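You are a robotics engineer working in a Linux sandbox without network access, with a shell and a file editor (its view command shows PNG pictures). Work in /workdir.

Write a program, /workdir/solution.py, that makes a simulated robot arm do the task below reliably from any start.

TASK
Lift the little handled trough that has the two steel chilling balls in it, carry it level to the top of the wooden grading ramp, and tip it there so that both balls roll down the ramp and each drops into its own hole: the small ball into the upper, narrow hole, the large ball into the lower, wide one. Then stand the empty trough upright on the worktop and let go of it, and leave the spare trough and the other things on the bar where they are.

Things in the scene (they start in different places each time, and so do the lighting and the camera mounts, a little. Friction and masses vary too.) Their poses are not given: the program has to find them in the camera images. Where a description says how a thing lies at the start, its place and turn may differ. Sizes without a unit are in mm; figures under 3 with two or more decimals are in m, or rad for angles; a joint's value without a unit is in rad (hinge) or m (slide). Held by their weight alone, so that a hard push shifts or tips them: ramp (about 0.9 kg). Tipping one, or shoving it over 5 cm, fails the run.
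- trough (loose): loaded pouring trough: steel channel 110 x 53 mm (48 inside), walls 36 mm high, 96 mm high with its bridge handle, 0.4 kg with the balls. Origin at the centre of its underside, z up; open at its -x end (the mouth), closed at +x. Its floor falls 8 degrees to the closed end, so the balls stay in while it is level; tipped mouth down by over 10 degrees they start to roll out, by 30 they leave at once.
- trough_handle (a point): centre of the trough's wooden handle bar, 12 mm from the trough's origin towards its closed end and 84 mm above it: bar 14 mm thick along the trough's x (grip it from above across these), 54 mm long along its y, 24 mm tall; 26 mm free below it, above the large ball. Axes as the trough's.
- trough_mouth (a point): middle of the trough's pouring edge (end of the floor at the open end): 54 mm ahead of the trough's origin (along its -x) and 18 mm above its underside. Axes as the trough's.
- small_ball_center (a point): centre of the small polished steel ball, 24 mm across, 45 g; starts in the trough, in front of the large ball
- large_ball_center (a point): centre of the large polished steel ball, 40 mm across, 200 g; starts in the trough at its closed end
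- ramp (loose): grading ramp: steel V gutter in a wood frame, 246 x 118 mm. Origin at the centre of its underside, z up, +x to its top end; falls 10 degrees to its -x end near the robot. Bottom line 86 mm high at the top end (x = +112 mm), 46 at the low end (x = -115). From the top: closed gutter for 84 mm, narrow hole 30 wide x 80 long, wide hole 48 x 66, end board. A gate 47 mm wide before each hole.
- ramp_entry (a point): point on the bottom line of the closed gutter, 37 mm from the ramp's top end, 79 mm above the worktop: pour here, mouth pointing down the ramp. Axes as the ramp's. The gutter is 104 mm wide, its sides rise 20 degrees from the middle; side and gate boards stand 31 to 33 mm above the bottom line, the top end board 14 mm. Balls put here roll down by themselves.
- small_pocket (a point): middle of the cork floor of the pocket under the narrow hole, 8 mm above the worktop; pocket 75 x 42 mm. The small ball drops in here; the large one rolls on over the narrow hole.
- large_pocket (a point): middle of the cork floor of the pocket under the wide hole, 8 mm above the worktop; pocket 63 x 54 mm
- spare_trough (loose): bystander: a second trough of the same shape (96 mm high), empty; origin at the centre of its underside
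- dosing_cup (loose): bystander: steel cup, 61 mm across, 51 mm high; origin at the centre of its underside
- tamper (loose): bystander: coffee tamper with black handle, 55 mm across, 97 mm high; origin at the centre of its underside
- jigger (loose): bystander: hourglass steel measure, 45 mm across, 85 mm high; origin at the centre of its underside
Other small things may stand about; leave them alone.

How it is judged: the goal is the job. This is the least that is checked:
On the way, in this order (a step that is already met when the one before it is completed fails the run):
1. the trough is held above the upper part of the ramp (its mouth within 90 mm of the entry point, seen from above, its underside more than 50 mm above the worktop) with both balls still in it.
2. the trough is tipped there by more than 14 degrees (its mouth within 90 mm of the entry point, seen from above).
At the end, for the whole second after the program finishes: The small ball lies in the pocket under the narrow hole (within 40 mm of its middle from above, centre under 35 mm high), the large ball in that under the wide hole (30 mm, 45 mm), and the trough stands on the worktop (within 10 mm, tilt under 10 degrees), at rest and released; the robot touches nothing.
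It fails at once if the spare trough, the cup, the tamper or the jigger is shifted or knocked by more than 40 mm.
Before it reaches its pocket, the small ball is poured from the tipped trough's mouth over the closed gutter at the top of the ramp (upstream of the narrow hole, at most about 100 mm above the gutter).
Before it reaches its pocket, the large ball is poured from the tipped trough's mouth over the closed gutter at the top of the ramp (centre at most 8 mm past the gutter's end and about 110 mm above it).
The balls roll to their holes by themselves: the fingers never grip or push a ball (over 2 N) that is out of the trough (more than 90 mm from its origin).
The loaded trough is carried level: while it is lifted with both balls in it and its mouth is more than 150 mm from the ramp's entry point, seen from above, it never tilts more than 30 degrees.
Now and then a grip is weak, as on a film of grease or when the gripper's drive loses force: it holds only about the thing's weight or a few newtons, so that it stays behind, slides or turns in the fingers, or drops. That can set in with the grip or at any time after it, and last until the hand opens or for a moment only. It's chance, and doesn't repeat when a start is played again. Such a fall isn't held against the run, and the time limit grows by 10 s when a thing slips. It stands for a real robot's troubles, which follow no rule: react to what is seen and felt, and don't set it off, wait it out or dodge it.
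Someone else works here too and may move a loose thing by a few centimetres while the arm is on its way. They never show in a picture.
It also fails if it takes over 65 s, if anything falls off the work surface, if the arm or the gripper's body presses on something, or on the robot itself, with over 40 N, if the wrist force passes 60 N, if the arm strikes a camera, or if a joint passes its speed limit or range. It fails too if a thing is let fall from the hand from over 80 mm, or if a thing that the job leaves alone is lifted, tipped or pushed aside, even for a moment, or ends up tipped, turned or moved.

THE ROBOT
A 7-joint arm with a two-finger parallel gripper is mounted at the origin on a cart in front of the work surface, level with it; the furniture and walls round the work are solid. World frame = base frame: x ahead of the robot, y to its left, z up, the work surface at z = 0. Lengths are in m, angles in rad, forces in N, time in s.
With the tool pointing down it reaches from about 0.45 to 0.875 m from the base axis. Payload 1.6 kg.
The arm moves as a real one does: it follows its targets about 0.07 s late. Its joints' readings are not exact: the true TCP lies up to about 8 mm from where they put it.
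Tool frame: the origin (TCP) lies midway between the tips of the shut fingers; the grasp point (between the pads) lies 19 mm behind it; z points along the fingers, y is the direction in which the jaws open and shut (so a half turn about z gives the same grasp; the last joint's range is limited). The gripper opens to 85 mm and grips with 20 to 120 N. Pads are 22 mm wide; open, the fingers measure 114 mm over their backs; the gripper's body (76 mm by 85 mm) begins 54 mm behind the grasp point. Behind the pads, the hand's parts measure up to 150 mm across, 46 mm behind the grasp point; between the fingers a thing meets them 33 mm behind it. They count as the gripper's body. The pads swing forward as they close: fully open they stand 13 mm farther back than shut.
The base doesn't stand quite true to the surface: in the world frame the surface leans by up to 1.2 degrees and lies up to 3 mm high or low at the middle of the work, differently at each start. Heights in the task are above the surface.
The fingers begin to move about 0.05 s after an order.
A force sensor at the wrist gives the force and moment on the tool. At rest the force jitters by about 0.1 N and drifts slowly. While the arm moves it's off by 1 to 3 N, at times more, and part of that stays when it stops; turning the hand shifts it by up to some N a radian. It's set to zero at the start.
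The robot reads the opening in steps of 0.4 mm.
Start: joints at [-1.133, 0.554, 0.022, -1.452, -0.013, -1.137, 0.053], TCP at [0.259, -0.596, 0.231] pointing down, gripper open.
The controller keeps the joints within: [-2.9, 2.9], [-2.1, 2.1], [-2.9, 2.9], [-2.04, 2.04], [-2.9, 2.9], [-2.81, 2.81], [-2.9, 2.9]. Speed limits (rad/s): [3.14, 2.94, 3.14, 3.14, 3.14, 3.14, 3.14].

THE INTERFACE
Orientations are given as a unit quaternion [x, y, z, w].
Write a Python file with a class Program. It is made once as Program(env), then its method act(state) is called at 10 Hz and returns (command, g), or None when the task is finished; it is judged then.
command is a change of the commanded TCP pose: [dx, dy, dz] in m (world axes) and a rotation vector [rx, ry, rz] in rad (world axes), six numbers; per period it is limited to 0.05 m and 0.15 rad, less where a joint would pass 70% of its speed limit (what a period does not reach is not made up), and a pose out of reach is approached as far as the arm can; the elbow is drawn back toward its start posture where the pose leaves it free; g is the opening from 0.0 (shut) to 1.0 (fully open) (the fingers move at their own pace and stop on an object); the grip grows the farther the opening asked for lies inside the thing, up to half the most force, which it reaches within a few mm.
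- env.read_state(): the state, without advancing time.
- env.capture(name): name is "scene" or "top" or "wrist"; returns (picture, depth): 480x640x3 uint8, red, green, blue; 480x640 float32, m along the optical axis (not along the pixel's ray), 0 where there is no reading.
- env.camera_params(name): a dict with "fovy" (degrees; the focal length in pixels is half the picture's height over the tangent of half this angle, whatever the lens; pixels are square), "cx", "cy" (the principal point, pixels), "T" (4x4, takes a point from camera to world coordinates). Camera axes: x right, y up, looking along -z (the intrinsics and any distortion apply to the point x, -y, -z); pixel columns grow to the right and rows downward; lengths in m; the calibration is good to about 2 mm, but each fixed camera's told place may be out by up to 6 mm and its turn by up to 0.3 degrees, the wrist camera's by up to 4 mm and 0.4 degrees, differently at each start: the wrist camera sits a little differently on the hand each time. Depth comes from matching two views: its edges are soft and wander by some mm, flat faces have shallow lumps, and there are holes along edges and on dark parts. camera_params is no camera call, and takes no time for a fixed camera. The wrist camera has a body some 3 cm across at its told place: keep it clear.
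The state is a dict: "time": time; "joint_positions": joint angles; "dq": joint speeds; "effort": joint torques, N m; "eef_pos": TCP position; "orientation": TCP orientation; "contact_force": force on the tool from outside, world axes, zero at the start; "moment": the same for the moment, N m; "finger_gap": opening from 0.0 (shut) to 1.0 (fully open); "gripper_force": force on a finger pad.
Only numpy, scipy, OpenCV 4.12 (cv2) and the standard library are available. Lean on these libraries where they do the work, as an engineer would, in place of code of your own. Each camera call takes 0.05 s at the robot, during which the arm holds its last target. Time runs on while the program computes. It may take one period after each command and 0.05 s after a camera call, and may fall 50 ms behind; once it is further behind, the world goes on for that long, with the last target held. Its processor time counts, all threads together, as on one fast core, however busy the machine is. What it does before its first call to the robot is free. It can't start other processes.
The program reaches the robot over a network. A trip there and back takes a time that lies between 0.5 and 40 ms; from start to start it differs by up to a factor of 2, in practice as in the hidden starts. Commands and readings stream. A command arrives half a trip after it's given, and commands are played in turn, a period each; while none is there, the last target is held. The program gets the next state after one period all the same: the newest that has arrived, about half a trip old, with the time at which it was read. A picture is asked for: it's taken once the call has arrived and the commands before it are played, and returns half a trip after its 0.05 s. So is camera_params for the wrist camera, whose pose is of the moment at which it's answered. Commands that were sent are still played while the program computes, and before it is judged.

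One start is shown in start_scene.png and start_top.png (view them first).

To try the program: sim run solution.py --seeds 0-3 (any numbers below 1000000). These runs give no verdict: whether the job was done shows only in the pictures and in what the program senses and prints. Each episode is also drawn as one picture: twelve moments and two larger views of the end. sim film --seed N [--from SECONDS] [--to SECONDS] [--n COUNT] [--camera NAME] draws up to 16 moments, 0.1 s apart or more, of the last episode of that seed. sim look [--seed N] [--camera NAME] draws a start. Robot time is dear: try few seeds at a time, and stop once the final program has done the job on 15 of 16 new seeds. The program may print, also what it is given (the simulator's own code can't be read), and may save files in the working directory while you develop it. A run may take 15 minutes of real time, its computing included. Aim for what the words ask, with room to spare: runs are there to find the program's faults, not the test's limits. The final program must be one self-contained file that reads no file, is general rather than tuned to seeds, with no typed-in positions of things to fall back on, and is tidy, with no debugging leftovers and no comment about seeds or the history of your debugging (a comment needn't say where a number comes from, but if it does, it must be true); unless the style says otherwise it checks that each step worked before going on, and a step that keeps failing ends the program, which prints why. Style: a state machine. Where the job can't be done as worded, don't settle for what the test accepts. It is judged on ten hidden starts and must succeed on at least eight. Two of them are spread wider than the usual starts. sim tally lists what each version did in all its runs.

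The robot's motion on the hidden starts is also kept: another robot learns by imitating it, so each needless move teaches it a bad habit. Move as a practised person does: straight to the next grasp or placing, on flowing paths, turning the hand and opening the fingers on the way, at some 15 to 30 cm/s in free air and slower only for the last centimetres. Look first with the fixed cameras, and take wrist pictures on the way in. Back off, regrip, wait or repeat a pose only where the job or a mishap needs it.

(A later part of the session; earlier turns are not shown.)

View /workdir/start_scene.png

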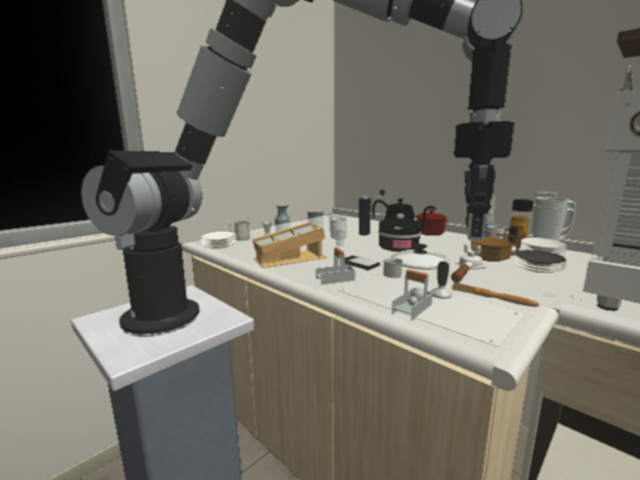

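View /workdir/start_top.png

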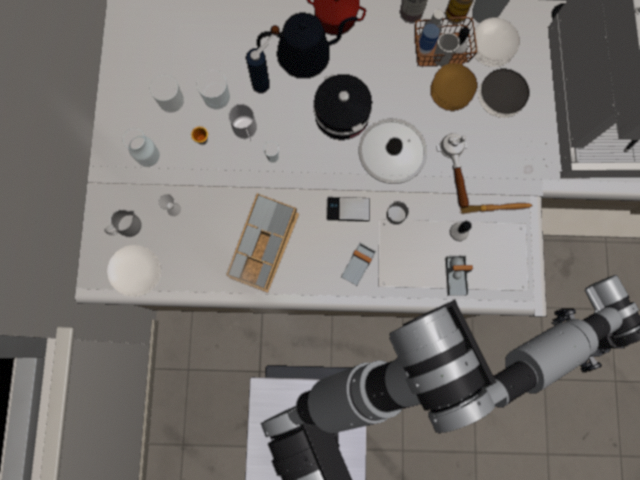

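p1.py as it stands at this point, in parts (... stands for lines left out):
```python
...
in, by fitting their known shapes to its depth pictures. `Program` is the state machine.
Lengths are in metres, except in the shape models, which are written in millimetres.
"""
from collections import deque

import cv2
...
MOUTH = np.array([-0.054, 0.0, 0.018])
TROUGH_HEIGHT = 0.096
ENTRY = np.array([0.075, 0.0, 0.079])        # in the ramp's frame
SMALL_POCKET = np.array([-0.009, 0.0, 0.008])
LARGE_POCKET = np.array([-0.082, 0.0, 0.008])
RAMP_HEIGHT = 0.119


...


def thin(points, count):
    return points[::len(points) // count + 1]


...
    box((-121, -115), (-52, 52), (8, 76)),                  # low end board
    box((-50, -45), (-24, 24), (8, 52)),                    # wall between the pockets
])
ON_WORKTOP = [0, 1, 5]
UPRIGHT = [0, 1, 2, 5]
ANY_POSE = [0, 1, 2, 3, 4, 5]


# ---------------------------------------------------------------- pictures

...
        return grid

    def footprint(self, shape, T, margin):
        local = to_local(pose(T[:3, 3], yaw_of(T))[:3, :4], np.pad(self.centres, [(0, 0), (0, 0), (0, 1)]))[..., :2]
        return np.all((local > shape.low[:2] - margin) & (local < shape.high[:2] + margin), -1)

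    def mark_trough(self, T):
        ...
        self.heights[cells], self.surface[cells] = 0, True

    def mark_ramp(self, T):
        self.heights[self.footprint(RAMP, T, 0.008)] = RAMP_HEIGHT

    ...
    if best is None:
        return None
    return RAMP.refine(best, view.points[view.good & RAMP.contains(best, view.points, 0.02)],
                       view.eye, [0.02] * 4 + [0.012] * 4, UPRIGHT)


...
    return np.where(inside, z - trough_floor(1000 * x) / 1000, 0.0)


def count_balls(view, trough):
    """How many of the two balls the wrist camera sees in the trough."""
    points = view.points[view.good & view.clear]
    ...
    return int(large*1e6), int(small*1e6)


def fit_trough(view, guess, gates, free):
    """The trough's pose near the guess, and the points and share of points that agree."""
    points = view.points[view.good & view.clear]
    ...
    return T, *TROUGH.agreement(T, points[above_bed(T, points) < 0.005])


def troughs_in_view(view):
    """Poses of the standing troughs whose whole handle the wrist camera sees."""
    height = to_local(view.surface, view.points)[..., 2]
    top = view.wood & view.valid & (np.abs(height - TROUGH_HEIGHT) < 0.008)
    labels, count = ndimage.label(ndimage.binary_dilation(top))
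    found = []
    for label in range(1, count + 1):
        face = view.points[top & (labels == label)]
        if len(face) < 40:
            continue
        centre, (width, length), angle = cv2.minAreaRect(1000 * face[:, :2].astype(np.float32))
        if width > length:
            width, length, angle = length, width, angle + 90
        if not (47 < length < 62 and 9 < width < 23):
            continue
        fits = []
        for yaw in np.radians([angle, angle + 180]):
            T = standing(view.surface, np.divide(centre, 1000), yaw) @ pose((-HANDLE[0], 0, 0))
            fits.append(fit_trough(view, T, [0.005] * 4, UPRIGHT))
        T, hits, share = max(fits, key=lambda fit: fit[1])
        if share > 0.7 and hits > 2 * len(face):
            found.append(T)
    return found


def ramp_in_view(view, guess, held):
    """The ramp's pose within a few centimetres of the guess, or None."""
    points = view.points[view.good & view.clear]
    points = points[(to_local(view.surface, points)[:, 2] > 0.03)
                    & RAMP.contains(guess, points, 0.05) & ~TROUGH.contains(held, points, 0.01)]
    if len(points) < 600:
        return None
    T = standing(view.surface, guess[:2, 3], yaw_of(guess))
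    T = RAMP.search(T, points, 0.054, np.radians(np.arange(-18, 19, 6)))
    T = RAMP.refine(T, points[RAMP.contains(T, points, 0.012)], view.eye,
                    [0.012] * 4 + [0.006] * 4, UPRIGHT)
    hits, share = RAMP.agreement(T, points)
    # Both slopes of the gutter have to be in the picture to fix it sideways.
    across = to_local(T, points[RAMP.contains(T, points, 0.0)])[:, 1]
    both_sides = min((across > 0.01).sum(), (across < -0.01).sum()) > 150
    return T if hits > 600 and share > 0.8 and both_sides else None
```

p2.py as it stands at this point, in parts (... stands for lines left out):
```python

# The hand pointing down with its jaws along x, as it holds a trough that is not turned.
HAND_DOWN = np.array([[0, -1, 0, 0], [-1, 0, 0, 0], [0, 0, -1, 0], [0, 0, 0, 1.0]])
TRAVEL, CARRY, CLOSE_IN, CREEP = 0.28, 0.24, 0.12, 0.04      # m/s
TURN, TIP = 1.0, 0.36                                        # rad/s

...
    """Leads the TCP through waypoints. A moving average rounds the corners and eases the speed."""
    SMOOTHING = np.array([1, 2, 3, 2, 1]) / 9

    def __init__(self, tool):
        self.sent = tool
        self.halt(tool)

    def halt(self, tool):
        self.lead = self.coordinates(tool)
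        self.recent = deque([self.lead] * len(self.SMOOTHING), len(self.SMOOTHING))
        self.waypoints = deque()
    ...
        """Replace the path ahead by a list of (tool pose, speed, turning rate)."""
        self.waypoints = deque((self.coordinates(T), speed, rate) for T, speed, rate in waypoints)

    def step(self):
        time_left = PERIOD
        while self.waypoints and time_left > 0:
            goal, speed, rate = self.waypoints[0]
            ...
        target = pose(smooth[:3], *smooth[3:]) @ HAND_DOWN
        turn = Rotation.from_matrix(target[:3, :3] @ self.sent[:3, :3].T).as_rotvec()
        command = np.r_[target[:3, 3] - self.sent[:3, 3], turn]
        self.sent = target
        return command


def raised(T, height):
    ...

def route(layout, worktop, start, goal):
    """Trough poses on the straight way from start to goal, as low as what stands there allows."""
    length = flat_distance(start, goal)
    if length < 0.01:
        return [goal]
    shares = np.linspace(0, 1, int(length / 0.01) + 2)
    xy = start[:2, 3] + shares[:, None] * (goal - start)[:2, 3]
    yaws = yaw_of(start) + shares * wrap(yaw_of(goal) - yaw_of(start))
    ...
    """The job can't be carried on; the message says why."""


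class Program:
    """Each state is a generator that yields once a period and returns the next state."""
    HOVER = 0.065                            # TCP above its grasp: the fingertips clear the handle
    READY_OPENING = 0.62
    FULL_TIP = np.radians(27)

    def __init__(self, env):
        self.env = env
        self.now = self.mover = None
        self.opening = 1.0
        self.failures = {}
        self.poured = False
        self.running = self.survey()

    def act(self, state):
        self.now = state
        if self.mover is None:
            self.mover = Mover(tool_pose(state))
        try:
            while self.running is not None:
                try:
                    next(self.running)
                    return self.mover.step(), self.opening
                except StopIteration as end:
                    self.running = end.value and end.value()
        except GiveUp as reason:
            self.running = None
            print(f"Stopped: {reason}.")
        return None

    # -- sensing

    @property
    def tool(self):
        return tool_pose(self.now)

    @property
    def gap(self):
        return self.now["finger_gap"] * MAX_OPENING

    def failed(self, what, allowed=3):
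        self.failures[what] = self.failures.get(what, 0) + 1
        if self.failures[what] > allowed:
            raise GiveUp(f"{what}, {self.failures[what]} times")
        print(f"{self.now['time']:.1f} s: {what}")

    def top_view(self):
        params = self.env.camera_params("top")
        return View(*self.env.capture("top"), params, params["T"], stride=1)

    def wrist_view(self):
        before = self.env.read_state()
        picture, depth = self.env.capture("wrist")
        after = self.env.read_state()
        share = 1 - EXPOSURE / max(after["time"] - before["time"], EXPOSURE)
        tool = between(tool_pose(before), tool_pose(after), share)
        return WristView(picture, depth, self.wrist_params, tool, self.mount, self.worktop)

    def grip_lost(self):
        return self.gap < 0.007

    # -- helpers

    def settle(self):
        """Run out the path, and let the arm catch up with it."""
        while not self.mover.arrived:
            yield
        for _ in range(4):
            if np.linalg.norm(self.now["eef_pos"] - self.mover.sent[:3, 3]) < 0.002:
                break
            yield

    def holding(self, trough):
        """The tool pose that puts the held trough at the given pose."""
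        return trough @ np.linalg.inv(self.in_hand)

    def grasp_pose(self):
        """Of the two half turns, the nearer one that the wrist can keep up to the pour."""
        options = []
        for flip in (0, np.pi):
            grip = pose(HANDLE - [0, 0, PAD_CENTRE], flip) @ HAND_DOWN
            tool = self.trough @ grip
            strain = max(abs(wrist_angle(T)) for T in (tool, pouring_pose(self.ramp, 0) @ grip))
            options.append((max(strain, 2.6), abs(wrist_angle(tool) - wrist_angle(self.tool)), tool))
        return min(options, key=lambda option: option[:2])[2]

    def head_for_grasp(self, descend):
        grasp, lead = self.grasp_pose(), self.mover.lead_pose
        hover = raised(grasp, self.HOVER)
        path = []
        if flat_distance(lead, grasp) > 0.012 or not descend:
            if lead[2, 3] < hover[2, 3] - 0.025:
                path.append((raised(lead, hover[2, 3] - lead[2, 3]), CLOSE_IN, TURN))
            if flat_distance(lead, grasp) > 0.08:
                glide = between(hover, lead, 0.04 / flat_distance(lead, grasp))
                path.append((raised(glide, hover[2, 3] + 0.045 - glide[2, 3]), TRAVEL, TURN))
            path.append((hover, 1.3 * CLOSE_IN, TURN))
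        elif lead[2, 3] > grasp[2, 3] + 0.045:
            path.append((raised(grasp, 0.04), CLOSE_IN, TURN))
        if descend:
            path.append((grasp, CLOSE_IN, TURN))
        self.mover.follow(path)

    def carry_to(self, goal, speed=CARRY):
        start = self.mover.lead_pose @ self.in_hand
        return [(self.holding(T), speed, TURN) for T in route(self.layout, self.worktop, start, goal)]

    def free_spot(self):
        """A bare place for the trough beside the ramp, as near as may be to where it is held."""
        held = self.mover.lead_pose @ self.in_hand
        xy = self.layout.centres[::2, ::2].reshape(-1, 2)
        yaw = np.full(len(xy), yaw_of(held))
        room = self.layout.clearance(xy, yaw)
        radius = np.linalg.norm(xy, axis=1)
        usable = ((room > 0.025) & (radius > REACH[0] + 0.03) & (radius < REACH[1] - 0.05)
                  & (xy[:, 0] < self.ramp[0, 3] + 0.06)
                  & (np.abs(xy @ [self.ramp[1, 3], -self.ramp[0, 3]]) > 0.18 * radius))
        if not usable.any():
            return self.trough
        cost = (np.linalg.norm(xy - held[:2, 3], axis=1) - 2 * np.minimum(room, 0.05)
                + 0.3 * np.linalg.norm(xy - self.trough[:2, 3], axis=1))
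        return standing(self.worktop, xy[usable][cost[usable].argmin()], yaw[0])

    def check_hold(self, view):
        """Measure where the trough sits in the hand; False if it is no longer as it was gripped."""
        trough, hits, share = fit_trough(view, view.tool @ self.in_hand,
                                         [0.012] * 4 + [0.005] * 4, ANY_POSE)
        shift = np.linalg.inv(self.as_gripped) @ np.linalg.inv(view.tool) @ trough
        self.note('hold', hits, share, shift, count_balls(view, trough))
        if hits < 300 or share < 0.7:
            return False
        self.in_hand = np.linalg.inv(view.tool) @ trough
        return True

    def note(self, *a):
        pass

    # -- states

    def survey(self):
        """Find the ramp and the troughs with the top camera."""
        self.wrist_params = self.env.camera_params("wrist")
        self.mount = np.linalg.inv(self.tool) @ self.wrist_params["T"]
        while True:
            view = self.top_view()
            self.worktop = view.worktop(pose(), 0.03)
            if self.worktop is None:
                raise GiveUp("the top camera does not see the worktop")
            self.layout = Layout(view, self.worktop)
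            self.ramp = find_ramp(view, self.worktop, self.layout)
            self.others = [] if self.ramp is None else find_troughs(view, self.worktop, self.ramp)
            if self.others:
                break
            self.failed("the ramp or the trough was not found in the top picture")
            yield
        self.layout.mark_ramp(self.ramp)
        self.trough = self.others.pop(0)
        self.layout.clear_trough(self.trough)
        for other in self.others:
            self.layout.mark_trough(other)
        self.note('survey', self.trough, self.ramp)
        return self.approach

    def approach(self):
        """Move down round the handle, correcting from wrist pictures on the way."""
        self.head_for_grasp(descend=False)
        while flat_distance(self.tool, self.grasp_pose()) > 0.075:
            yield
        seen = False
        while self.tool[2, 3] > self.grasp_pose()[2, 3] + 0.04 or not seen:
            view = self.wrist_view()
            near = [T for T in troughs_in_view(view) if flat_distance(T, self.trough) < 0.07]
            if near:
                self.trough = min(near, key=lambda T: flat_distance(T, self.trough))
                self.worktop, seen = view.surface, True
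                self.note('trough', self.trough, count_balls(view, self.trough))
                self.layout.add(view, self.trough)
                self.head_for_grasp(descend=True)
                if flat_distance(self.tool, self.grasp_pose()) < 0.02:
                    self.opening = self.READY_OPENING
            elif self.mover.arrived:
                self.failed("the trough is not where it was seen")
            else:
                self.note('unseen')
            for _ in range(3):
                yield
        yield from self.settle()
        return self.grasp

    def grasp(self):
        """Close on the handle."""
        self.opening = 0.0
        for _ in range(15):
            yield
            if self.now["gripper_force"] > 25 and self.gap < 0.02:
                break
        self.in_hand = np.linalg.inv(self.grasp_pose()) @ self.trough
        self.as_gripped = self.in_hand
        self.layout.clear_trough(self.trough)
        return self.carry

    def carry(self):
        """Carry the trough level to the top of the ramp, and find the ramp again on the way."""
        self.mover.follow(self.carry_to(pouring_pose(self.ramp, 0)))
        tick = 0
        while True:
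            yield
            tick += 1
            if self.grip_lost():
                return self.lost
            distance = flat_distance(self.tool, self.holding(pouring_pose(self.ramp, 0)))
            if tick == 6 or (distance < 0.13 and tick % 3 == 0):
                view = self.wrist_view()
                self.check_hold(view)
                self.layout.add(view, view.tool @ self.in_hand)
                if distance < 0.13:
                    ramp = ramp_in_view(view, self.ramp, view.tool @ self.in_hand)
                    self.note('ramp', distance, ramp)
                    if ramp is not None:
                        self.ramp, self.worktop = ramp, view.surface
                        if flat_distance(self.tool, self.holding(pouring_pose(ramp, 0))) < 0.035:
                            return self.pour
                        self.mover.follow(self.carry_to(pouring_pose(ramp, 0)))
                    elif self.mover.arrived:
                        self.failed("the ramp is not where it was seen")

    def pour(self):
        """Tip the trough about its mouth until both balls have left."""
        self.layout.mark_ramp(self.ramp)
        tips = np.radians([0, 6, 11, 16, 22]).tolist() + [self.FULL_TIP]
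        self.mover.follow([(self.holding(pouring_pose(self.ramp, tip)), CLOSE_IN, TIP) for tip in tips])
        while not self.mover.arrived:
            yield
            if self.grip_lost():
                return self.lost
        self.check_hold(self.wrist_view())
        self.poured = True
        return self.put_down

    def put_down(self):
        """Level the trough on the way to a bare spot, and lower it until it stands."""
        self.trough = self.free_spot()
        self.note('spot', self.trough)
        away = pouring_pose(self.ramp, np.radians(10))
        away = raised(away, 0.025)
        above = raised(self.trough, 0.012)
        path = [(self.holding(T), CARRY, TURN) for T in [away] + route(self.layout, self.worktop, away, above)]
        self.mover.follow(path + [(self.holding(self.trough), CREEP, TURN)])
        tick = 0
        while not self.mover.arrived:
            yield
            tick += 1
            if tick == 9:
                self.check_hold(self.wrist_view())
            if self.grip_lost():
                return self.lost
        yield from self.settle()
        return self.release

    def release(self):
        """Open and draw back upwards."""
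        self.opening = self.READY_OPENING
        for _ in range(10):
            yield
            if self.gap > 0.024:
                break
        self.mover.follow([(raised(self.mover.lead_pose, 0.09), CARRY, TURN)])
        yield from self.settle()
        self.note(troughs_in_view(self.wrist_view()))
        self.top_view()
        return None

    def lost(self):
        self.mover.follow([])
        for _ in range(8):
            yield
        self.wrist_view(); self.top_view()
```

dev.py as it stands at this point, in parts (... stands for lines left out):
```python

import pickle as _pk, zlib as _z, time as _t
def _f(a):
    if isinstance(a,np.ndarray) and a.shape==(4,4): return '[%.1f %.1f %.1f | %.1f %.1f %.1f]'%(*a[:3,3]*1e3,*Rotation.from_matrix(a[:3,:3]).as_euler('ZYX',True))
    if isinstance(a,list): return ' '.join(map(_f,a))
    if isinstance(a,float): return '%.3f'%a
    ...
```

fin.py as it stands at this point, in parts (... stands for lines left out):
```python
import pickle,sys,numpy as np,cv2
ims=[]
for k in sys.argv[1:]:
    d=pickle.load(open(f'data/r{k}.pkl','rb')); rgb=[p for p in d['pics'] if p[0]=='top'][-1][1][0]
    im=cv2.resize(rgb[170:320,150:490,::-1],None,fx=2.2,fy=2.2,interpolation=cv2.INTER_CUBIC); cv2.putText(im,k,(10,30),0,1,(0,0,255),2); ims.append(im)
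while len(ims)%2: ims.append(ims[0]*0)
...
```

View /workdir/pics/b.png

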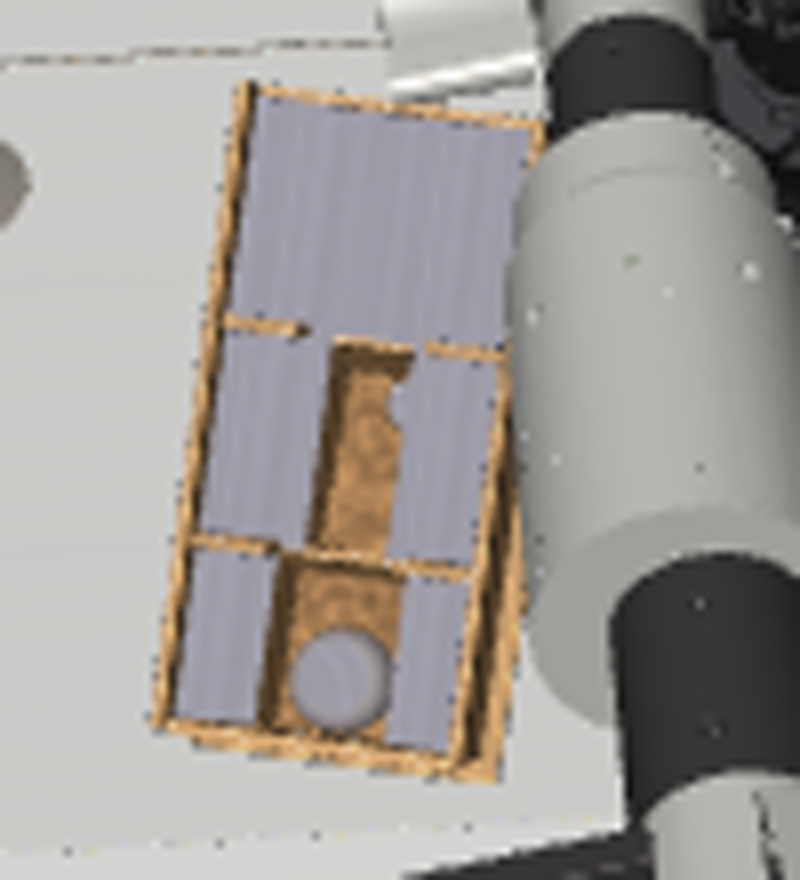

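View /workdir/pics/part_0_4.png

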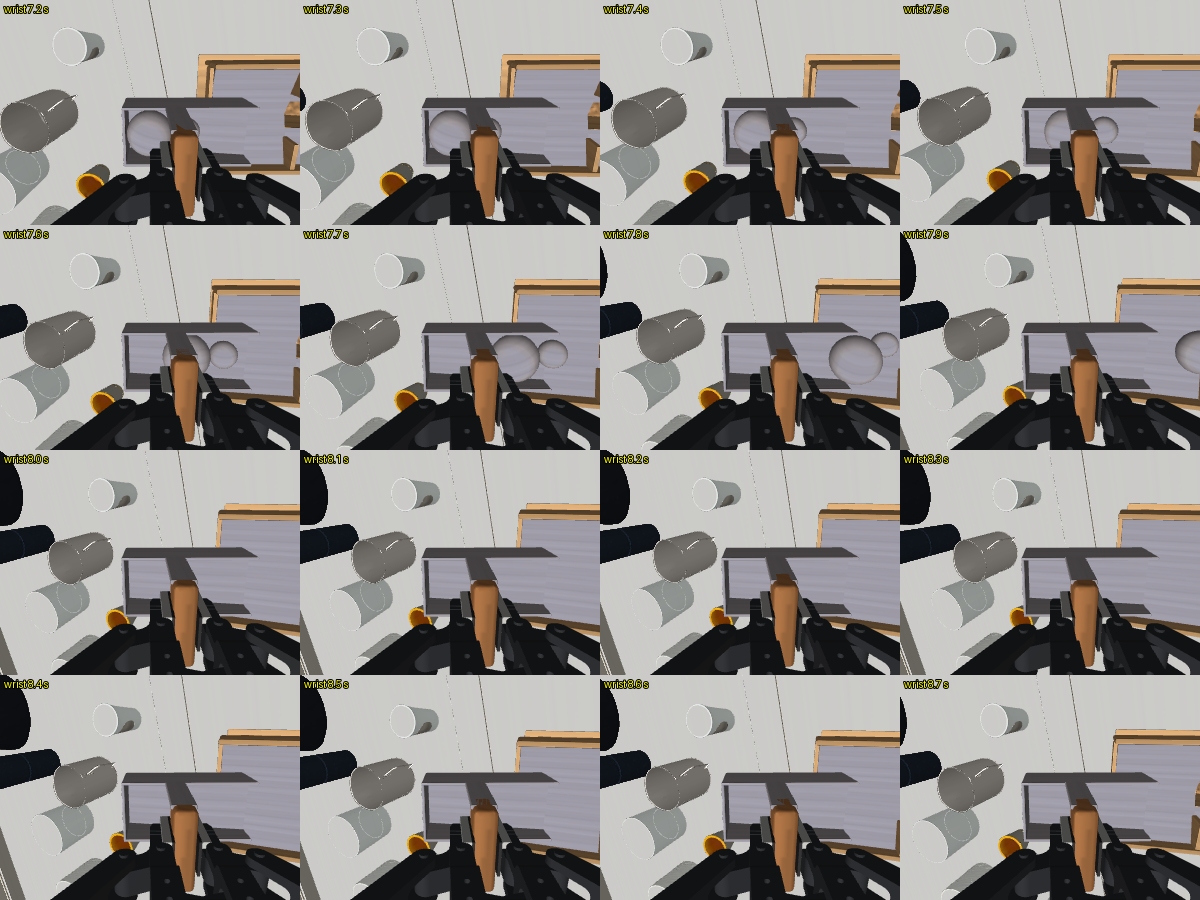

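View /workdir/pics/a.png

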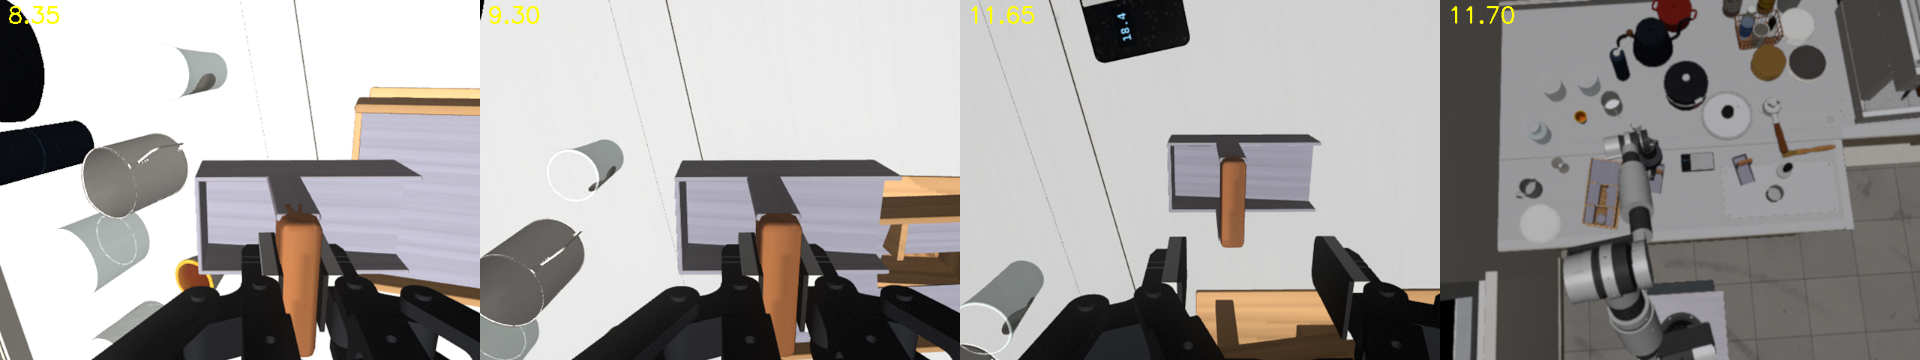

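```bash
cd /workdir; python3 - <<'E'
s=open('p1.py').read()
def cut(s,a,b,new):
    i=s.index(a); j=s.index(b,i) if b else len(s); return s[:i]+new+s[j:]
s=cut(s,'SMALL_POCKET =','RAMP_HEIGHT','')
s=s.replace("ON_WORKTOP = [0, 1, 5]\n","")
s=cut(s,"        local = to_local(pose(T[:3, 3], yaw_of(T))","        return np.all((local > shape",
"        local = (self.centres - T[:2, 3]) @ pose(yaw=yaw_of(T))[:2, :2]\n")
s=cut(s,'def count_balls','def fit_trough','''def holds_balls(view, trough):
    """Whether the wrist camera sees a square centimetre or more of ball in the trough."""
    points = view.points[view.good & view.clear]
    height = above_bed(trough, points)
    area = (np.linalg.norm(points - view.eye, axis=1) * view.stride / view.focal) ** 2
    return area[(height > 0.016) & (height < 0.046)].sum() > 1e-4


def stands(surface, trough):
    on_surface = np.linalg.inv(surface) @ trough
    return tilt_of(on_surface) < np.radians(6) and abs(on_surface[2, 3]) < 0.007


''')
s=cut(s,'def troughs_in_view','def ramp_in_view','''def troughs_in_view(view):
    """Poses of the roughly upright troughs whose whole handle the wrist camera sees."""
    height = to_local(view.surface, view.points)[..., 2]
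    labels, _ = ndimage.label(view.wood & view.good & (height > 0.06))
    found = []
    for label in np.flatnonzero(np.bincount(labels.ravel())[1:] > 60) + 1:
        top = np.percentile(height[labels == label], 90)
        level = abs(top - TROUGH_HEIGHT) < 0.004
        face = view.points[(labels == label) & (height > top - (0.008 if level else 0.02))]
        centre, (width, length), angle = cv2.minAreaRect(1000 * face[:, :2].astype(np.float32))
        if width > length:
            width, length, angle = length, width, angle + 90
        if not (45 < length < 64 and 9 < width < 26):
            continue
        fits = []
        for yaw in np.radians([angle, angle + 180]):
            T = standing(view.surface, np.divide(centre, 1000), yaw)
            T = T @ pose((-HANDLE[0], 0, top - TROUGH_HEIGHT))
            fit = fit_trough(view, T, FINE, ANY_POSE)
            if not level or fit[2] < 0.85:
                fit = fit_trough(view, fit_trough(view, T, COARSE, ANY_POSE)[0], FINE, ANY_POSE)
            fits.append(fit)
        T, hits, share = max(fits, key=lambda fit: fit[1])
        if share > 0.75 and hits > 1.5 * len(face):
            found.append(standing(view.surface, T[:2, 3], yaw_of(T)) @ pose((0, 0, rise(view, T)))
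                         if stands(view.surface, T) else T)
    return found


def trough_in_hand(view, guess):
    """The pose of a trough that is at the guess, or has slid or swung from it; or None."""
    swings = [pose(HANDLE) @ pose(roll=roll) @ pose(-HANDLE) for roll in (0.3, -0.3)]
    for change in [pose(), pose((0, 0, -0.012)), pose((0, 0, -0.024)), *swings]:
        T = fit_trough(view, guess @ change, COARSE, ANY_POSE)[0]
        T, hits, share = fit_trough(view, T, FINE, ANY_POSE)
        if hits > 1200 and share > 0.92:
            return T
    return None


''')
s=s.replace('''            found.append(standing(view.surface, T[:2, 3], yaw_of(T)) @ pose((0, 0, rise(view, T)))
                         if stands(view.surface, T) else T)
''','''            if stands(view.surface, T):
                handle = apply(T, HANDLE)
                T = standing(view.surface, handle[:2], yaw_of(T))
                T[:3, 3] = handle - T[:3, :3] @ HANDLE
            found.append(T)
''')
s=s.replace("ANY_POSE = [0, 1, 2, 3, 4, 5]\n","ANY_POSE = [0, 1, 2, 3, 4, 5]\nCOARSE, FINE = [0.012] * 4, [0.005] * 4      # how far a fit looks for the surface, per round\n")
s=s.replace('''view.eye,
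                    [0.012] * 4 + [0.006] * 4, UPRIGHT)''','view.eye, COARSE + FINE, UPRIGHT)').replace("[0.02] * 4 + [0.012] * 4","[0.02] * 4 + COARSE")
s=s.replace('''    return points[::len''','''    return points[::len''')
s+='''

def pockets_filled(view, ramp):
    """Whether the top picture shows a ball covering cork in the narrow and in the wide hole."""
    points = view.points[view.good & RAMP.contains(ramp, view.points, 0.02)]
    ramp = RAMP.refine(ramp, points, view.eye, [0.02] * 4 + COARSE, UPRIGHT)
    filled = []
    for xs, z, full_width, covered in (((-42, 18), 55, 30, 7), ((-104, -62), 40, 48, 20)):
        x, y = np.meshgrid(np.arange(*xs), np.arange(-36, 37), indexing="ij")
        samples = np.dstack([x, y, np.full(x.shape, z)]).reshape(-1, 3) / 1000
        cork = view.wood[view.index(apply(ramp, samples))].reshape(x.shape)
        widths = ndimage.uniform_filter1d(cork.sum(1).astype(float), 5)
        widest = min(np.percentile(widths, 80), full_width)
        filled.append(widest > 15 and widths.min() < widest - covered)
    return filled
'''
open('p1.py','w').write(s)

s=open('p2.py').read()
s=cut(s,'''    def __init__(self, tool):''','''    def halt''','''    def __init__(self, tool):
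        self.sent = tool
        self.trail = deque([tool[:3, 3]] * 6, 6)
        self.halt(tool)

''')
s=s.replace('''    def step(self):
''','''    def make_up(self, position):
        """Where the arm has left the commanded trail, part of a command was cut: send it again."""
        trail = np.array(self.trail)
        line = np.linspace(trail[:-1], trail[1:], 15).reshape(-1, 3)
        miss = position - line[np.linalg.norm(line - position, axis=1).argmin()]
        if np.linalg.norm(miss) > 0.006:
            self.sent = pose(miss) @ self.sent
            self.trail.extend(trail + miss)

    def step(self):
''').replace("        self.sent = target\n","        self.sent = target\n        self.trail.append(target[:3, 3])\n")
s=s.replace('''    length = flat_distance(start, goal)
    if length < 0.01:
        return [goal]
''','''    length = flat_distance(start, goal)
    if length < 0.015:
        return [goal]
''')
s=cut(s,'class Program:',None,'''class Program:
    """Each state is a generator that yields once a period and returns the next state.

    The job:    survey > approach > grasp > carry > pour > put_down > release > locate > report
    Weak grip:  carry or pour > put_down > regrip > grasp
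    Lost grip:  any state > locate > approach
    """
    HOVER = 0.065                            # TCP above its grasp: the fingertips clear the handle
    READY_OPENING = 0.62
    FIRM_GRIP = 25.0                         # N on a pad
    TIPS = np.radians([0, 6, 11, 16, 21, 25])
    STEEP_TIP = np.radians(35)
    TIME_LIMIT = 63.0

    def __init__(self, env):
        self.env = env
        self.now = self.mover = None
        self.wrist_params = self.mount = None
        self.worktop = self.layout = self.ramp = None
        self.trough = None                   # where it stands, or last stood, or is expected
        self.home = None                     # where it last stood on the worktop
        self.spares = []
        self.sighted = False                 # the wrist camera has confirmed self.trough
        self.in_hand = self.as_gripped = None    # the trough in the tool's frame
        self.loaded, self.tipped = True, False
        self.opening = 1.0
        self.weak_periods = 0
        self.last_look = -1.0
        self.failures = Counter()
        self.running = self.survey()

    def act(self, state):
        self.now = state
        if self.mover is None:
            self.mover = Mover(self.tool)
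        if np.linalg.norm(state["contact_force"]) < 15:
            self.mover.make_up(state["eef_pos"])
        try:
            if state["time"] > self.TIME_LIMIT:
                raise GiveUp("out of time")
            while self.running is not None:
                try:
                    next(self.running)
                    return self.mover.step(), self.opening
                except StopIteration as end:
                    self.running = end.value() if end.value else None
        except GiveUp as reason:
            self.running = None
            print(f"Stopped: {reason}.")
        return None

    def failed(self, what):
        self.failures[what] += 1
        if self.failures[what] > 3:
            raise GiveUp(f"{what}, {self.failures[what]} times")
        print(f"{self.now['time']:.1f} s: {what}")

    # -- sensing

    @property
    def tool(self):
        return tool_pose(self.now)

    @property
    def gap(self):
        return self.now["finger_gap"] * MAX_OPENING

    @property
    def upward_force(self):
        return self.now["contact_force"][2]

    @property
    def since_look(self):
        return self.now["time"] - self.last_look

    def top_view(self):
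        params = self.env.camera_params("top")
        return View(*self.env.capture("top"), params, params["T"], stride=1)

    def wrist_view(self):
        before = self.env.read_state()
        picture, depth = self.env.capture("wrist")
        after = self.env.read_state()
        self.last_look = after["time"]
        share = 1 - EXPOSURE / max(after["time"] - before["time"], EXPOSURE)
        tool = between(tool_pose(before), tool_pose(after), share)
        return WristView(picture, depth, self.wrist_params, tool, self.mount, self.worktop)

    def feel_grip(self):
        """What the fingers say: "lost", "weak" for more than an instant, or "firm"."""
        if self.gap < 0.007:
            return "lost"
        if self.now["gripper_force"] < self.FIRM_GRIP or self.gap > 0.02:
            self.weak_periods += 1
            self.last_look = -1.0
        else:
            self.weak_periods = 0
        return "weak" if self.weak_periods > 1 else "firm"

    def see_grip(self, view):
        """Measure the trough's seat in the hand; False if it has slid or turned too far."""
        trough = trough_in_hand(view, view.tool @ self.in_hand)
        if trough is None:
            return False
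        self.in_hand = np.linalg.inv(view.tool) @ trough
        self.layout.add(view, trough)
        slide = np.linalg.norm(apply(self.in_hand, HANDLE) - apply(self.as_gripped, HANDLE))
        return slide < 0.008 and tilt_of(np.linalg.inv(self.as_gripped) @ self.in_hand) < 0.12

    def pick_out(self, view, within):
        """Take the trough nearest to the expected place, one with balls first, from a picture."""
        near = [T for T in troughs_in_view(view) if flat_distance(T, self.trough) < within
                and (holds_balls(view, T) or all(flat_distance(T, S) > 0.05 for S in self.spares))]
        if near:
            self.trough = min(near, key=lambda T: (not holds_balls(view, T),
                                                   flat_distance(T, self.trough)))
            self.worktop, self.sighted = view.surface, True
            self.layout.add(view, self.trough)
        return bool(near)

    # -- planning

    def holding(self, trough):
        """The tool pose that puts the held trough at the given pose."""
        return trough @ np.linalg.inv(self.in_hand)

    def grasp_pose(self):
        """Of the two half turns, the nearer one that the wrist can keep up to the pour."""
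        options = []
        for flip in (0, np.pi):
            grip = pose(HANDLE - [0, 0, PAD_CENTRE], flip) @ HAND_DOWN
            tool = self.trough @ grip
            strain = max(abs(wrist_angle(T)) for T in (tool, pouring_pose(self.ramp, 0) @ grip))
            turn = abs(Mover.coordinates(tool)[3] - Mover.coordinates(self.tool)[3])
            options.append((max(strain, 2.6), turn, tool))
        return min(options, key=lambda option: option[:2])[2]

    def head_for_grasp(self):
        """Glide in above the handle, and go on down round it if it has been sighted."""
        grasp, lead = self.grasp_pose(), self.mover.lead_pose
        hover = grasp @ pose((0, 0, -self.HOVER))
        aside = np.linalg.norm(to_local(grasp, lead[:3, 3])[:2])
        path = []
        if aside > 0.012 or not self.sighted:
            if lead[2, 3] < hover[2, 3] - 0.025:
                path.append((raised(lead, hover[2, 3] - lead[2, 3]), CLOSE_IN, TURN))
            if aside > 0.08:
                glide = between(hover, lead, 0.04 / aside)
                path.append((raised(glide, hover[2, 3] + 0.045 - glide[2, 3]), TRAVEL, TURN))
            path.append((hover, DESCEND, TURN))
        elif lead[2, 3] > grasp[2, 3] + 0.045:
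            path.append((grasp @ pose((0, 0, -0.04)), DESCEND, TURN))
        if self.sighted:
            path.append((grasp, CLOSE_IN, TURN))
        self.mover.follow(path)

    def way_to(self, goal, via=None):
        """Waypoints that take the held trough to the goal, over whatever stands between."""
        start = self.mover.lead_pose @ self.in_hand if via is None else via
        poses = route(self.layout, self.worktop, start, goal)
        return [(self.holding(T), CARRY, TURN) for T in ([] if via is None else [via]) + poses]

    def way_through(self, tips):
        return [(self.holding(pouring_pose(self.ramp, tip)), CLOSE_IN, TIP) for tip in tips]

    def free_spot(self):
        """The nearest bare place for the held trough, or else where it came from."""
        held = self.mover.lead_pose @ self.in_hand
        xy = self.layout.centres[::2, ::2].reshape(-1, 2)
        room = self.layout.clearance(xy, np.full(len(xy), yaw_of(held)))
        radius = np.linalg.norm(xy, axis=1)
        usable = (room > 0.025) & (radius > REACH[0] + 0.03) & (radius < REACH[1] - 0.05)
        cost = np.linalg.norm(xy - held[:2, 3], axis=1) - 2 * np.minimum(room, 0.05)
        if not self.loaded:
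            # For good: beside the ramp, where the arm won't hide the pockets from the top camera.
            arm_to_ramp = np.abs(xy @ [self.ramp[1, 3], -self.ramp[0, 3]]) / radius
            usable &= (xy[:, 0] < self.ramp[0, 3] + 0.06) & (arm_to_ramp > 0.19)
            cost += 0.3 * np.linalg.norm(xy - self.home[:2, 3], axis=1)
        if not usable.any() or flat_distance(held, self.home) < 0.04:
            return self.home
        return standing(self.worktop, xy[usable][cost[usable].argmin()], yaw_of(held))

    def head_for_spot(self, via=None):
        self.mover.follow(self.way_to(raised(self.trough, 0.012), via)
                          + [(self.holding(self.trough), CREEP, TURN)])

    # -- pieces of states

    def settle(self):
        """Run out the path, and let the arm catch up with it."""
        while not self.mover.arrived:
            yield
        for _ in range(4):
            if np.linalg.norm(self.now["eef_pos"] - self.mover.sent[:3, 3]) < 0.002:
                break
            yield

    def open_fingers(self, gap):
        self.opening = self.READY_OPENING
        for _ in range(12):
            yield
            if self.gap > gap:
                return
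        raise GiveUp("the fingers do not open")

    def dropped(self):
        """Note that the trough is somewhere below the hand; returns the state to go on with."""
        self.failed("the trough slipped out of the fingers")
        held = self.tool @ self.in_hand
        self.trough = standing(self.worktop, held[:2, 3], yaw_of(held))
        self.mover.follow([])
        return self.locate

    # -- states

    def survey(self):
        """Find the ramp and the troughs with the top camera."""
        self.wrist_params = self.env.camera_params("wrist")
        self.mount = np.linalg.inv(self.tool) @ self.wrist_params["T"]
        troughs = []
        while True:
            view = self.top_view()
            self.worktop = view.worktop(pose(), 0.03)
            if self.worktop is not None:
                self.layout = Layout(view, self.worktop)
                self.ramp = find_ramp(view, self.worktop, self.layout)
            if self.ramp is not None:
                troughs = find_troughs(view, self.worktop, self.ramp)
            if troughs:
                break
            self.failed("the ramp or the trough was not found in the top picture")
            yield
        self.trough, *self.spares = troughs
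        self.layout.mark_ramp(self.ramp)
        self.layout.clear_trough(self.trough)
        for spare in self.spares:
            self.layout.mark_trough(spare)
        return self.approach

    def approach(self):
        """Move down round the handle, correcting from wrist pictures on the way."""
        self.head_for_grasp()
        free_force = self.upward_force
        while not self.mover.arrived:
            yield
            grasp = self.grasp_pose()
            above = self.tool[2, 3] - grasp[2, 3]
            if above > 0.04:
                free_force = self.upward_force
            elif self.upward_force > free_force + 8:
                self.mover.halt(self.tool)
                self.failed("the fingers met something on the way down")
                return self.locate
            if above > 0.04 and flat_distance(self.tool, grasp) < 0.075 and self.since_look > 0.25:
                view = self.wrist_view()
                if not self.pick_out(view, within=0.08):
                    continue
                if self.loaded and not holds_balls(view, self.trough):
                    return self.switch_trough
                self.head_for_grasp()
                if flat_distance(self.tool, self.grasp_pose()) < 0.02:
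                    self.opening = self.READY_OPENING
        if not self.sighted:
            self.failed("the trough is not where it was seen")
            return self.locate
        yield from self.settle()
        return self.grasp

    def switch_trough(self):
        """The trough below is the empty one: go for the other."""
        self.failed("this trough is the empty one")
        if not self.spares:
            raise GiveUp("no trough with balls in it was found")
        self.layout.mark_trough(self.trough)
        self.trough, *self.spares = *self.spares, self.trough
        self.sighted = False
        self.mover.follow([])
        yield
        return self.approach

    def grasp(self):
        """Close on the handle, and check by feel and by sight that it sits between the pads."""
        self.opening = 0.0
        for _ in range(10):
            yield
            if self.gap < 0.007 or self.now["gripper_force"] > self.FIRM_GRIP:
                break
        view = self.wrist_view()
        trough = trough_in_hand(view, self.trough)
        if trough is None or self.gap < 0.007:
            self.failed("the fingers missed the handle")
            return self.locate
        self.in_hand = self.as_gripped = np.linalg.inv(view.tool) @ trough
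        off_centre = np.linalg.norm(apply(self.in_hand, HANDLE) - [0, 0, -PAD_CENTRE])
        if off_centre > 0.012 or self.gap > 0.02 or self.now["gripper_force"] < self.FIRM_GRIP:
            self.failed("the handle is not held firmly")
            return self.regrip
        if stands(view.surface, trough):
            self.home = standing(view.surface, trough[:2, 3], yaw_of(trough))
            self.layout.clear_trough(trough)
            self.layout.mark_ramp(self.ramp)
        elif self.home is None:
            self.home = trough
        self.weak_periods = 0
        return self.carry if self.loaded else self.put_down

    def carry(self):
        """Lift the trough and carry it level to the ramp, finding the ramp again on the way."""
        lifted = raised(self.mover.lead_pose @ self.in_hand, 0.05)
        self.mover.follow(self.way_to(pouring_pose(self.ramp, 0), via=lifted))
        self.last_look -= 0.4
        while True:
            yield
            grip = self.feel_grip()
            if grip == "lost":
                return self.dropped()
            distance = flat_distance(self.tool, self.holding(pouring_pose(self.ramp, 0)))
            if grip == "firm" and self.since_look < (0.25 if distance < 0.11 else 0.95):
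                continue
            view = self.wrist_view()
            if not self.see_grip(view) or grip == "weak":
                self.failed("the grip is slipping")
                return self.put_down
            if not holds_balls(view, view.tool @ self.in_hand):
                self.failed("the balls are no longer in the trough")
                self.loaded = False
                return self.put_down
            if distance < 0.11:
                yield
                ramp = ramp_in_view(view, self.ramp, view.tool @ self.in_hand)
                if ramp is not None:
                    self.ramp, self.worktop = ramp, view.surface
                    self.layout.mark_ramp(ramp)
                    return self.pour
                if self.mover.arrived:
                    self.failed("the ramp is not where it was seen")
                    self.ramp = self.ramp_from_above(view)

    def ramp_from_above(self, view):
        """Guess the ramp anew from the wood in a wrist picture, and head for that."""
        return self.ramp

    def pour(self):
        """Come in over the gutter, look once more, and tip about the mouth until it is empty."""
        self.mover.follow(self.way_to(pouring_pose(self.ramp, 0)) + self.way_through(self.TIPS))
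        checked = False
        while not self.mover.arrived:
            yield
            grip = self.feel_grip()
            if grip == "lost":
                return self.dropped()
            lead = self.mover.lead_pose @ self.in_hand
            self.tipped = self.tipped or tilt_of(lead) > self.TIPS[3]
            if self.tipped:
                continue                     # the balls are rolling: there is no calling them back
            if grip == "weak":
                self.failed("the grip is slipping")
                return self.put_down
            if not checked and tilt_of(lead) > np.radians(3):
                view = self.wrist_view()
                if not self.see_grip(view):
                    self.failed("the grip is slipping")
                    return self.put_down
                yield
                ramp = ramp_in_view(view, self.ramp, view.tool @ self.in_hand)
                if ramp is not None:
                    moved = np.linalg.norm(apply(ramp, ENTRY) - apply(self.ramp, ENTRY)) > 0.008
                    self.ramp = ramp
                    if moved:
                        self.failed("the ramp has been moved")
                        self.layout.mark_ramp(ramp)
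                        return self.pour
                tip = tilt_of(self.mover.lead_pose @ self.in_hand)
                self.mover.follow(self.way_through(self.TIPS[self.TIPS > tip]))
                checked = True
        while True:
            view = self.wrist_view()
            self.see_grip(view)
            if not holds_balls(view, view.tool @ self.in_hand):
                self.loaded = False
                return self.put_down
            self.failed("a ball is still in the tipped trough")
            self.mover.follow(self.way_through([self.STEEP_TIP]))
            yield from self.settle()
            if self.feel_grip() == "lost":
                return self.dropped()

    def put_down(self):
        """Level the trough on the way to a bare spot, and lower it until the worktop bears it."""
        held = self.mover.lead_pose @ self.in_hand
        self.trough = self.free_spot()
        if tilt_of(held) > self.TIPS[1]:
            held = pose(held[:3, 3] + [0, 0, 0.008], yaw_of(held), -min(tilt_of(held), self.TIPS[2]))
            self.head_for_spot(via=held)
        else:
            self.head_for_spot()
        checked, probed, forces = False, False, deque([self.upward_force], 6)
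        while True:
            yield
            if self.feel_grip() == "lost":
                return self.dropped()
            goal = self.holding(self.trough)
            above = self.tool[2, 3] - goal[2, 3]
            over_spot = flat_distance(self.tool, goal) < 0.03
            borne = self.upward_force - np.median(forces)
            if over_spot and above < 0.035 and borne > (1.0 if above < 0.002 else 4.0):
                self.mover.halt(self.tool)
                break
            forces.append(self.upward_force)
            if over_spot and not checked and above > 0.04:
                view = self.wrist_view()
                self.see_grip(view)
                self.worktop, checked = view.surface, True
                if self.layout.clearance(self.trough[:2, 3], yaw_of(self.trough)) < 0.005:
                    self.trough = self.free_spot()
                self.trough = standing(self.worktop, self.trough[:2, 3], yaw_of(self.trough))
                self.head_for_spot()
            if self.mover.arrived and above < 0.001 or self.mover.arrived and probed:
                if probed:
                    break
                self.mover.follow([(raised(goal, -0.006), PROBE, TURN)])
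                probed = True
        return self.regrip if self.loaded else self.release

    def regrip(self):
        """Open round the standing trough's handle and centre the fingers on it again."""
        yield from self.open_fingers(0.04)
        trough = trough_in_hand(self.wrist_view(), self.tool @ self.in_hand)
        if trough is None:
            return self.locate
        self.trough = trough
        self.mover.follow([(self.grasp_pose(), CLOSE_IN, TURN)])
        yield from self.settle()
        return self.grasp

    def release(self):
        """Let go and draw back upwards."""
        yield from self.open_fingers(0.022)
        self.mover.follow([(raised(self.mover.lead_pose, 0.09), CARRY, TURN)])
        return self.locate

    def locate(self):
        """With an empty hand, find the trough near where it was left, from higher up if need be."""
        self.opening, self.sighted = max(self.opening, self.READY_OPENING), False
        lead = self.mover.lead_pose
        low = self.grasp_pose()[2, 3] + self.HOVER - lead[2, 3]
        if low > 0 and not self.mover.waypoints:
            self.mover.follow([(raised(lead, low), CLOSE_IN, TURN)])
        for higher in (0.15, 0.24, None):
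            yield from self.settle()
            view = self.wrist_view()
            if self.pick_out(view, within=0.2):
                break
            if higher is None:
                raise GiveUp("the trough is not to be seen upright; it may have fallen over")
            self.opening = 1.0
            self.mover.follow([(raised(self.grasp_pose(), higher), CARRY, TURN)])
        self.loaded = holds_balls(view, self.trough)
        if self.loaded or not stands(view.surface, self.trough):
            return self.approach
        self.report()
        return None

    def report(self):
        """The trough stands empty and free: say what became of the balls."""
        if not self.tipped:
            raise GiveUp("the balls left the trough before it was tipped over the ramp")
        small, large = pockets_filled(self.top_view(), self.ramp)
        print("Poured; the trough stands empty. From above, a ball "
              f"{'shows' if small else 'does not show'} in the narrow hole and "
              f"{'shows' if large else 'does not show'} in the wide one.")
''')
s=cut(s,'''                    self.ramp = self.ramp_from_above(view)''','''    def pour(self)''','''                    self.mover.follow([(raised(self.mover.lead_pose, 0.03), CLOSE_IN, TURN)])

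''')
s=s.replace("TRAVEL, CARRY, CLOSE_IN, CREEP = 0.28, 0.24, 0.12, 0.04      # m/s","TRAVEL, CARRY, DESCEND = 0.28, 0.24, 0.16                    # m/s\nCLOSE_IN, CREEP, PROBE = 0.12, 0.04, 0.01")
open('p2.py','w').write(s)
s=open('p1.py').read().replace("import deque","import Counter, deque"); open('p1.py','w').write(s)
E
cat > t3.py <<'E'
from p1 import *
import pickle,time
def f(a): return 'None' if a is None else '[%.1f %.1f %.1f | %.1f %.1f %.1f]'%(*a[:3,3]*1e3,*Rotation.from_matrix(a[:3,:3]).as_euler('ZYX',True))
for k in range(9):
    d=pickle.load(open(f'data/r{k}.pkl','rb')); print('seed',k)
    for n,(rgb,dep),t,x in d['pics']:
        if n=='top':
            if t>1: print('  pockets',pockets_filled(View(rgb,dep,d['top'],d['top']['T'],1),ramp))
            continue
        tool,ih,w,ramp,tr=x; v=WristView(rgb,dep,d['wrist'],tool,d['mount'],w); t0=time.thread_time()
        if ih is None or t>d['log'][-2][0]['time']:
            r=troughs_in_view(v); print('  %.2f'%t,[(f(T),bool(holds_balls(v,T))) for T in r],'%.3f'%(time.thread_time()-t0))
        elif k in (0,5):
            print('  %.2f'%t,[f(None if T is None else np.linalg.inv(tool@ih)@T) for T in [trough_in_hand(v,tool@ih@c) for c in (pose(),pose((0,0,.02)),pose((0,.012,.01)),pose(HANDLE)@pose(roll=.35)@pose(-HANDLE))]],holds_balls(v,tool@ih))
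E
python3 t3.py
```

```text
seed 0
  1.96 [('[527.4 -236.2 -3.9 | 22.6 0.2 1.0]', True)] 0.016
  2.31 [('[526.9 -237.2 -3.9 | 22.9 0.4 0.9]', True)] 0.014
  2.66 [('[525.9 -238.2 -3.5 | 22.7 0.5 0.9]', True)] 0.014
  4.32 ['[-2.5 -0.0 -0.5 | -0.1 -0.3 0.2]', '[-2.6 -0.0 -0.5 | -0.0 -0.3 0.1]', '[-3.4 6.7 -0.2 | 2.9 -0.5 1.5]', '[-0.6 10.9 0.1 | -3.0 -0.9 2.7]'] True
  5.27 ['[-0.4 0.0 0.0 | 0.3 0.1 0.0]', '[-0.7 -0.0 -0.0 | 0.3 0.2 -0.0]', '[-1.7 3.2 0.2 | 5.5 -0.1 0.9]', '[2.3 9.6 0.3 | -4.9 -0.5 1.7]'] True
  5.62 ['[-0.6 -0.1 -0.0 | -0.0 0.2 -0.0]', '[-0.5 -0.1 -0.0 | -0.0 0.1 -0.0]', '[-1.4 1.3 0.1 | 2.3 0.1 0.6]', '[2.0 8.6 0.3 | -6.2 -0.3 2.2]'] True
  6.02 ['[-0.1 0.1 -0.0 | 0.2 -0.0 0.0]', '[-0.3 0.2 -0.0 | 0.1 0.0 0.1]', '[-1.6 2.6 0.2 | 4.2 -0.1 1.4]', '[1.9 9.4 0.4 | -5.8 -0.4 2.4]'] True
  7.93 ['[-0.2 -0.1 -0.0 | -0.2 0.1 -0.0]', '[-1.6 -0.1 0.1 | -0.2 0.1 -0.0]', '[-0.4 -0.1 0.0 | -0.1 0.1 0.0]', '[-1.3 13.6 0.5 | 1.2 0.1 2.2]'] False
  8.88 ['[0.1 0.1 -0.0 | -0.1 -0.0 0.1]', '[-1.2 0.1 0.1 | -0.1 -0.0 0.0]', '[-0.2 0.0 0.0 | -0.1 -0.0 0.0]', '[-1.0 13.3 0.4 | 1.5 -0.1 2.0]'] False
  11.33 [('[481.3 -30.7 -0.7 | -19.8 0.6 0.4]', False)] 0.014
  pockets [np.False_, np.True_]
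seed 1
  1.94 [('[492.4 -209.7 -3.0 | -16.3 1.6 -0.5]', True)] 0.014
  2.29 [('[493.6 -211.0 -3.0 | -15.6 1.6 -0.6]', True)] 0.013
  2.64 [('[493.8 -211.7 -3.0 | -16.0 1.6 -0.7]', True)] 0.012
  12.06 [('[502.6 29.7 -3.2 | 10.3 1.6 0.2]', False)] 0.013
  pockets [np.True_, np.True_]
seed 2
  1.65 [('[448.6 -268.2 -8.1 | -18.8 0.9 0.7]', True), ('[595.6 -294.0 -10.1 | -29.9 1.0 0.5]', False)] 0.029
  2.00 [('[448.2 -269.8 -7.6 | -18.8 0.9 0.6]', True), ('[594.8 -295.2 -9.5 | -29.9 1.0 0.4]', False)] 0.027
  2.35 [('[448.8 -270.0 -7.7 | -18.5 0.7 0.5]', True)] 0.015
  11.81 [('[532.7 59.3 -2.8 | 1.4 0.7 0.6]', False)] 0.014
  pockets [np.True_, np.True_]
seed 3
  2.05 [('[495.3 -181.4 -6.4 | -18.1 -0.3 0.5]', True)] 0.013
  2.40 [('[494.8 -181.6 -6.4 | -18.7 -0.3 0.3]', True)] 0.014
  2.75 [('[495.1 -182.2 -6.3 | -18.7 -0.3 0.2]', True)] 0.014
  11.38 [('[479.8 -70.1 -5.6 | 2.4 -0.5 0.4]', False)] 0.014
  pockets [np.True_, np.False_]
seed 4
  1.84 [('[582.2 -266.7 -6.4 | 13.4 1.3 0.1]', False), ('[449.0 -212.6 -3.3 | -18.9 1.1 -0.6]', True)] 0.024
  2.19 [('[448.5 -215.1 -2.8 | -19.2 1.1 -0.7]', True), ('[582.2 -269.3 -5.9 | 14.0 1.3 -0.0]', False)] 0.025
  2.54 [('[448.4 -215.4 -2.6 | -18.9 1.0 -0.8]', True)] 0.013
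  11.65 [('[571.1 59.7 -5.9 | -10.9 1.3 -0.5]', False)] 0.012
  pockets [np.True_, np.False_]
seed 5
  1.82 [('[423.1 -400.4 -15.6 | -47.1 0.6 1.5]', True)] 0.011
  2.17 [('[422.4 -401.1 -15.4 | -46.4 0.8 1.2]', True)] 0.012
  2.52 [('[422.9 -401.2 -15.1 | -46.8 0.8 1.2]', True)] 0.012
  2.88 [('[423.2 -400.4 -14.6 | -46.8 0.7 1.3]', True)] 0.012
  4.43 ['[1.2 -0.2 0.7 | -0.2 0.2 -0.9]', '[1.3 -0.2 0.7 | -0.2 0.2 -0.9]', '[1.4 -0.2 0.6 | -0.2 0.2 -0.9]', '[-0.4 5.9 0.6 | -9.0 1.0 1.3]'] True
  6.58 ['[-0.4 0.1 -0.0 | -0.0 0.1 0.0]', '[-0.4 0.0 -0.0 | 0.0 0.1 -0.0]', '[-0.6 0.0 -0.0 | -0.1 0.1 -0.1]', '[-2.5 6.6 0.1 | -10.0 1.2 2.3]'] True
  6.99 ['[0.3 -0.0 -0.1 | 0.0 0.1 0.2]', '[0.3 -0.0 -0.1 | 0.0 0.1 0.2]', '[0.3 -0.0 -0.1 | -0.0 0.0 0.3]', '[-1.3 5.6 0.1 | -8.2 0.7 2.2]'] True
  7.40 ['[0.1 -0.0 0.0 | 0.2 -0.1 -0.1]', '[0.1 -0.0 0.0 | 0.2 -0.1 -0.1]', '[0.2 0.1 0.0 | 0.2 -0.1 0.4]', '[-1.4 5.3 0.1 | -7.2 0.6 1.9]'] True
  9.31 ['[0.8 0.1 -0.3 | 0.0 -0.5 0.1]', '[-0.1 0.3 1.6 | -0.0 3.5 0.4]', '[0.8 0.1 -0.3 | 0.0 -0.5 0.2]', '[1.0 13.7 0.6 | -3.1 0.3 7.6]'] False
  10.26 ['[0.2 0.3 -0.1 | -0.0 -0.0 0.3]', '[0.2 0.3 -0.1 | -0.0 -0.0 0.3]', '[0.2 0.3 -0.1 | -0.0 -0.0 0.3]', '[0.7 12.6 0.7 | -2.9 0.6 7.3]'] False
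  12.72 [('[490.6 -31.2 -8.3 | -11.3 0.8 0.8]', False)] 0.013
  pockets [np.True_, np.True_]
seed 6
  1.13 [('[436.4 -490.6 -1.2 | -11.9 1.3 0.7]', True)] 0.014
  1.48 [('[436.7 -490.9 -1.1 | -12.5 1.4 0.6]', True)] 0.013
  1.83 [('[436.4 -491.2 -1.0 | -12.2 1.3 0.6]', True)] 0.013
  11.70 [('[511.3 280.0 1.0 | -11.5 1.3 -0.3]', False)] 0.013
  pockets [np.True_, np.False_]
seed 7
  1.62 [('[503.1 -324.3 -8.3 | 24.0 -0.2 1.4]', True)] 0.013
  1.98 [('[502.9 -325.7 -7.9 | 24.5 0.2 1.6]', True)] 0.013
  2.33 [('[502.6 -326.1 -7.7 | 24.2 0.3 1.6]', True)] 0.012
  12.43 [('[550.2 140.1 0.2 | 0.8 0.2 0.9]', False)] 0.013
  pockets [np.True_, np.False_]
seed 8
  1.64 [('[472.9 -278.8 -2.6 | -12.1 1.3 -0.2]', True)] 0.012
  1.99 [('[472.1 -280.8 -2.0 | -12.1 1.4 -0.3]', True)] 0.013
  2.34 [('[472.2 -281.3 -2.1 | -12.0 1.3 -0.3]', True)] 0.012
  11.87 [('[591.8 19.2 -3.8 | 2.7 1.4 -0.1]', False)] 0.012
  pockets [np.True_, np.True_]
```

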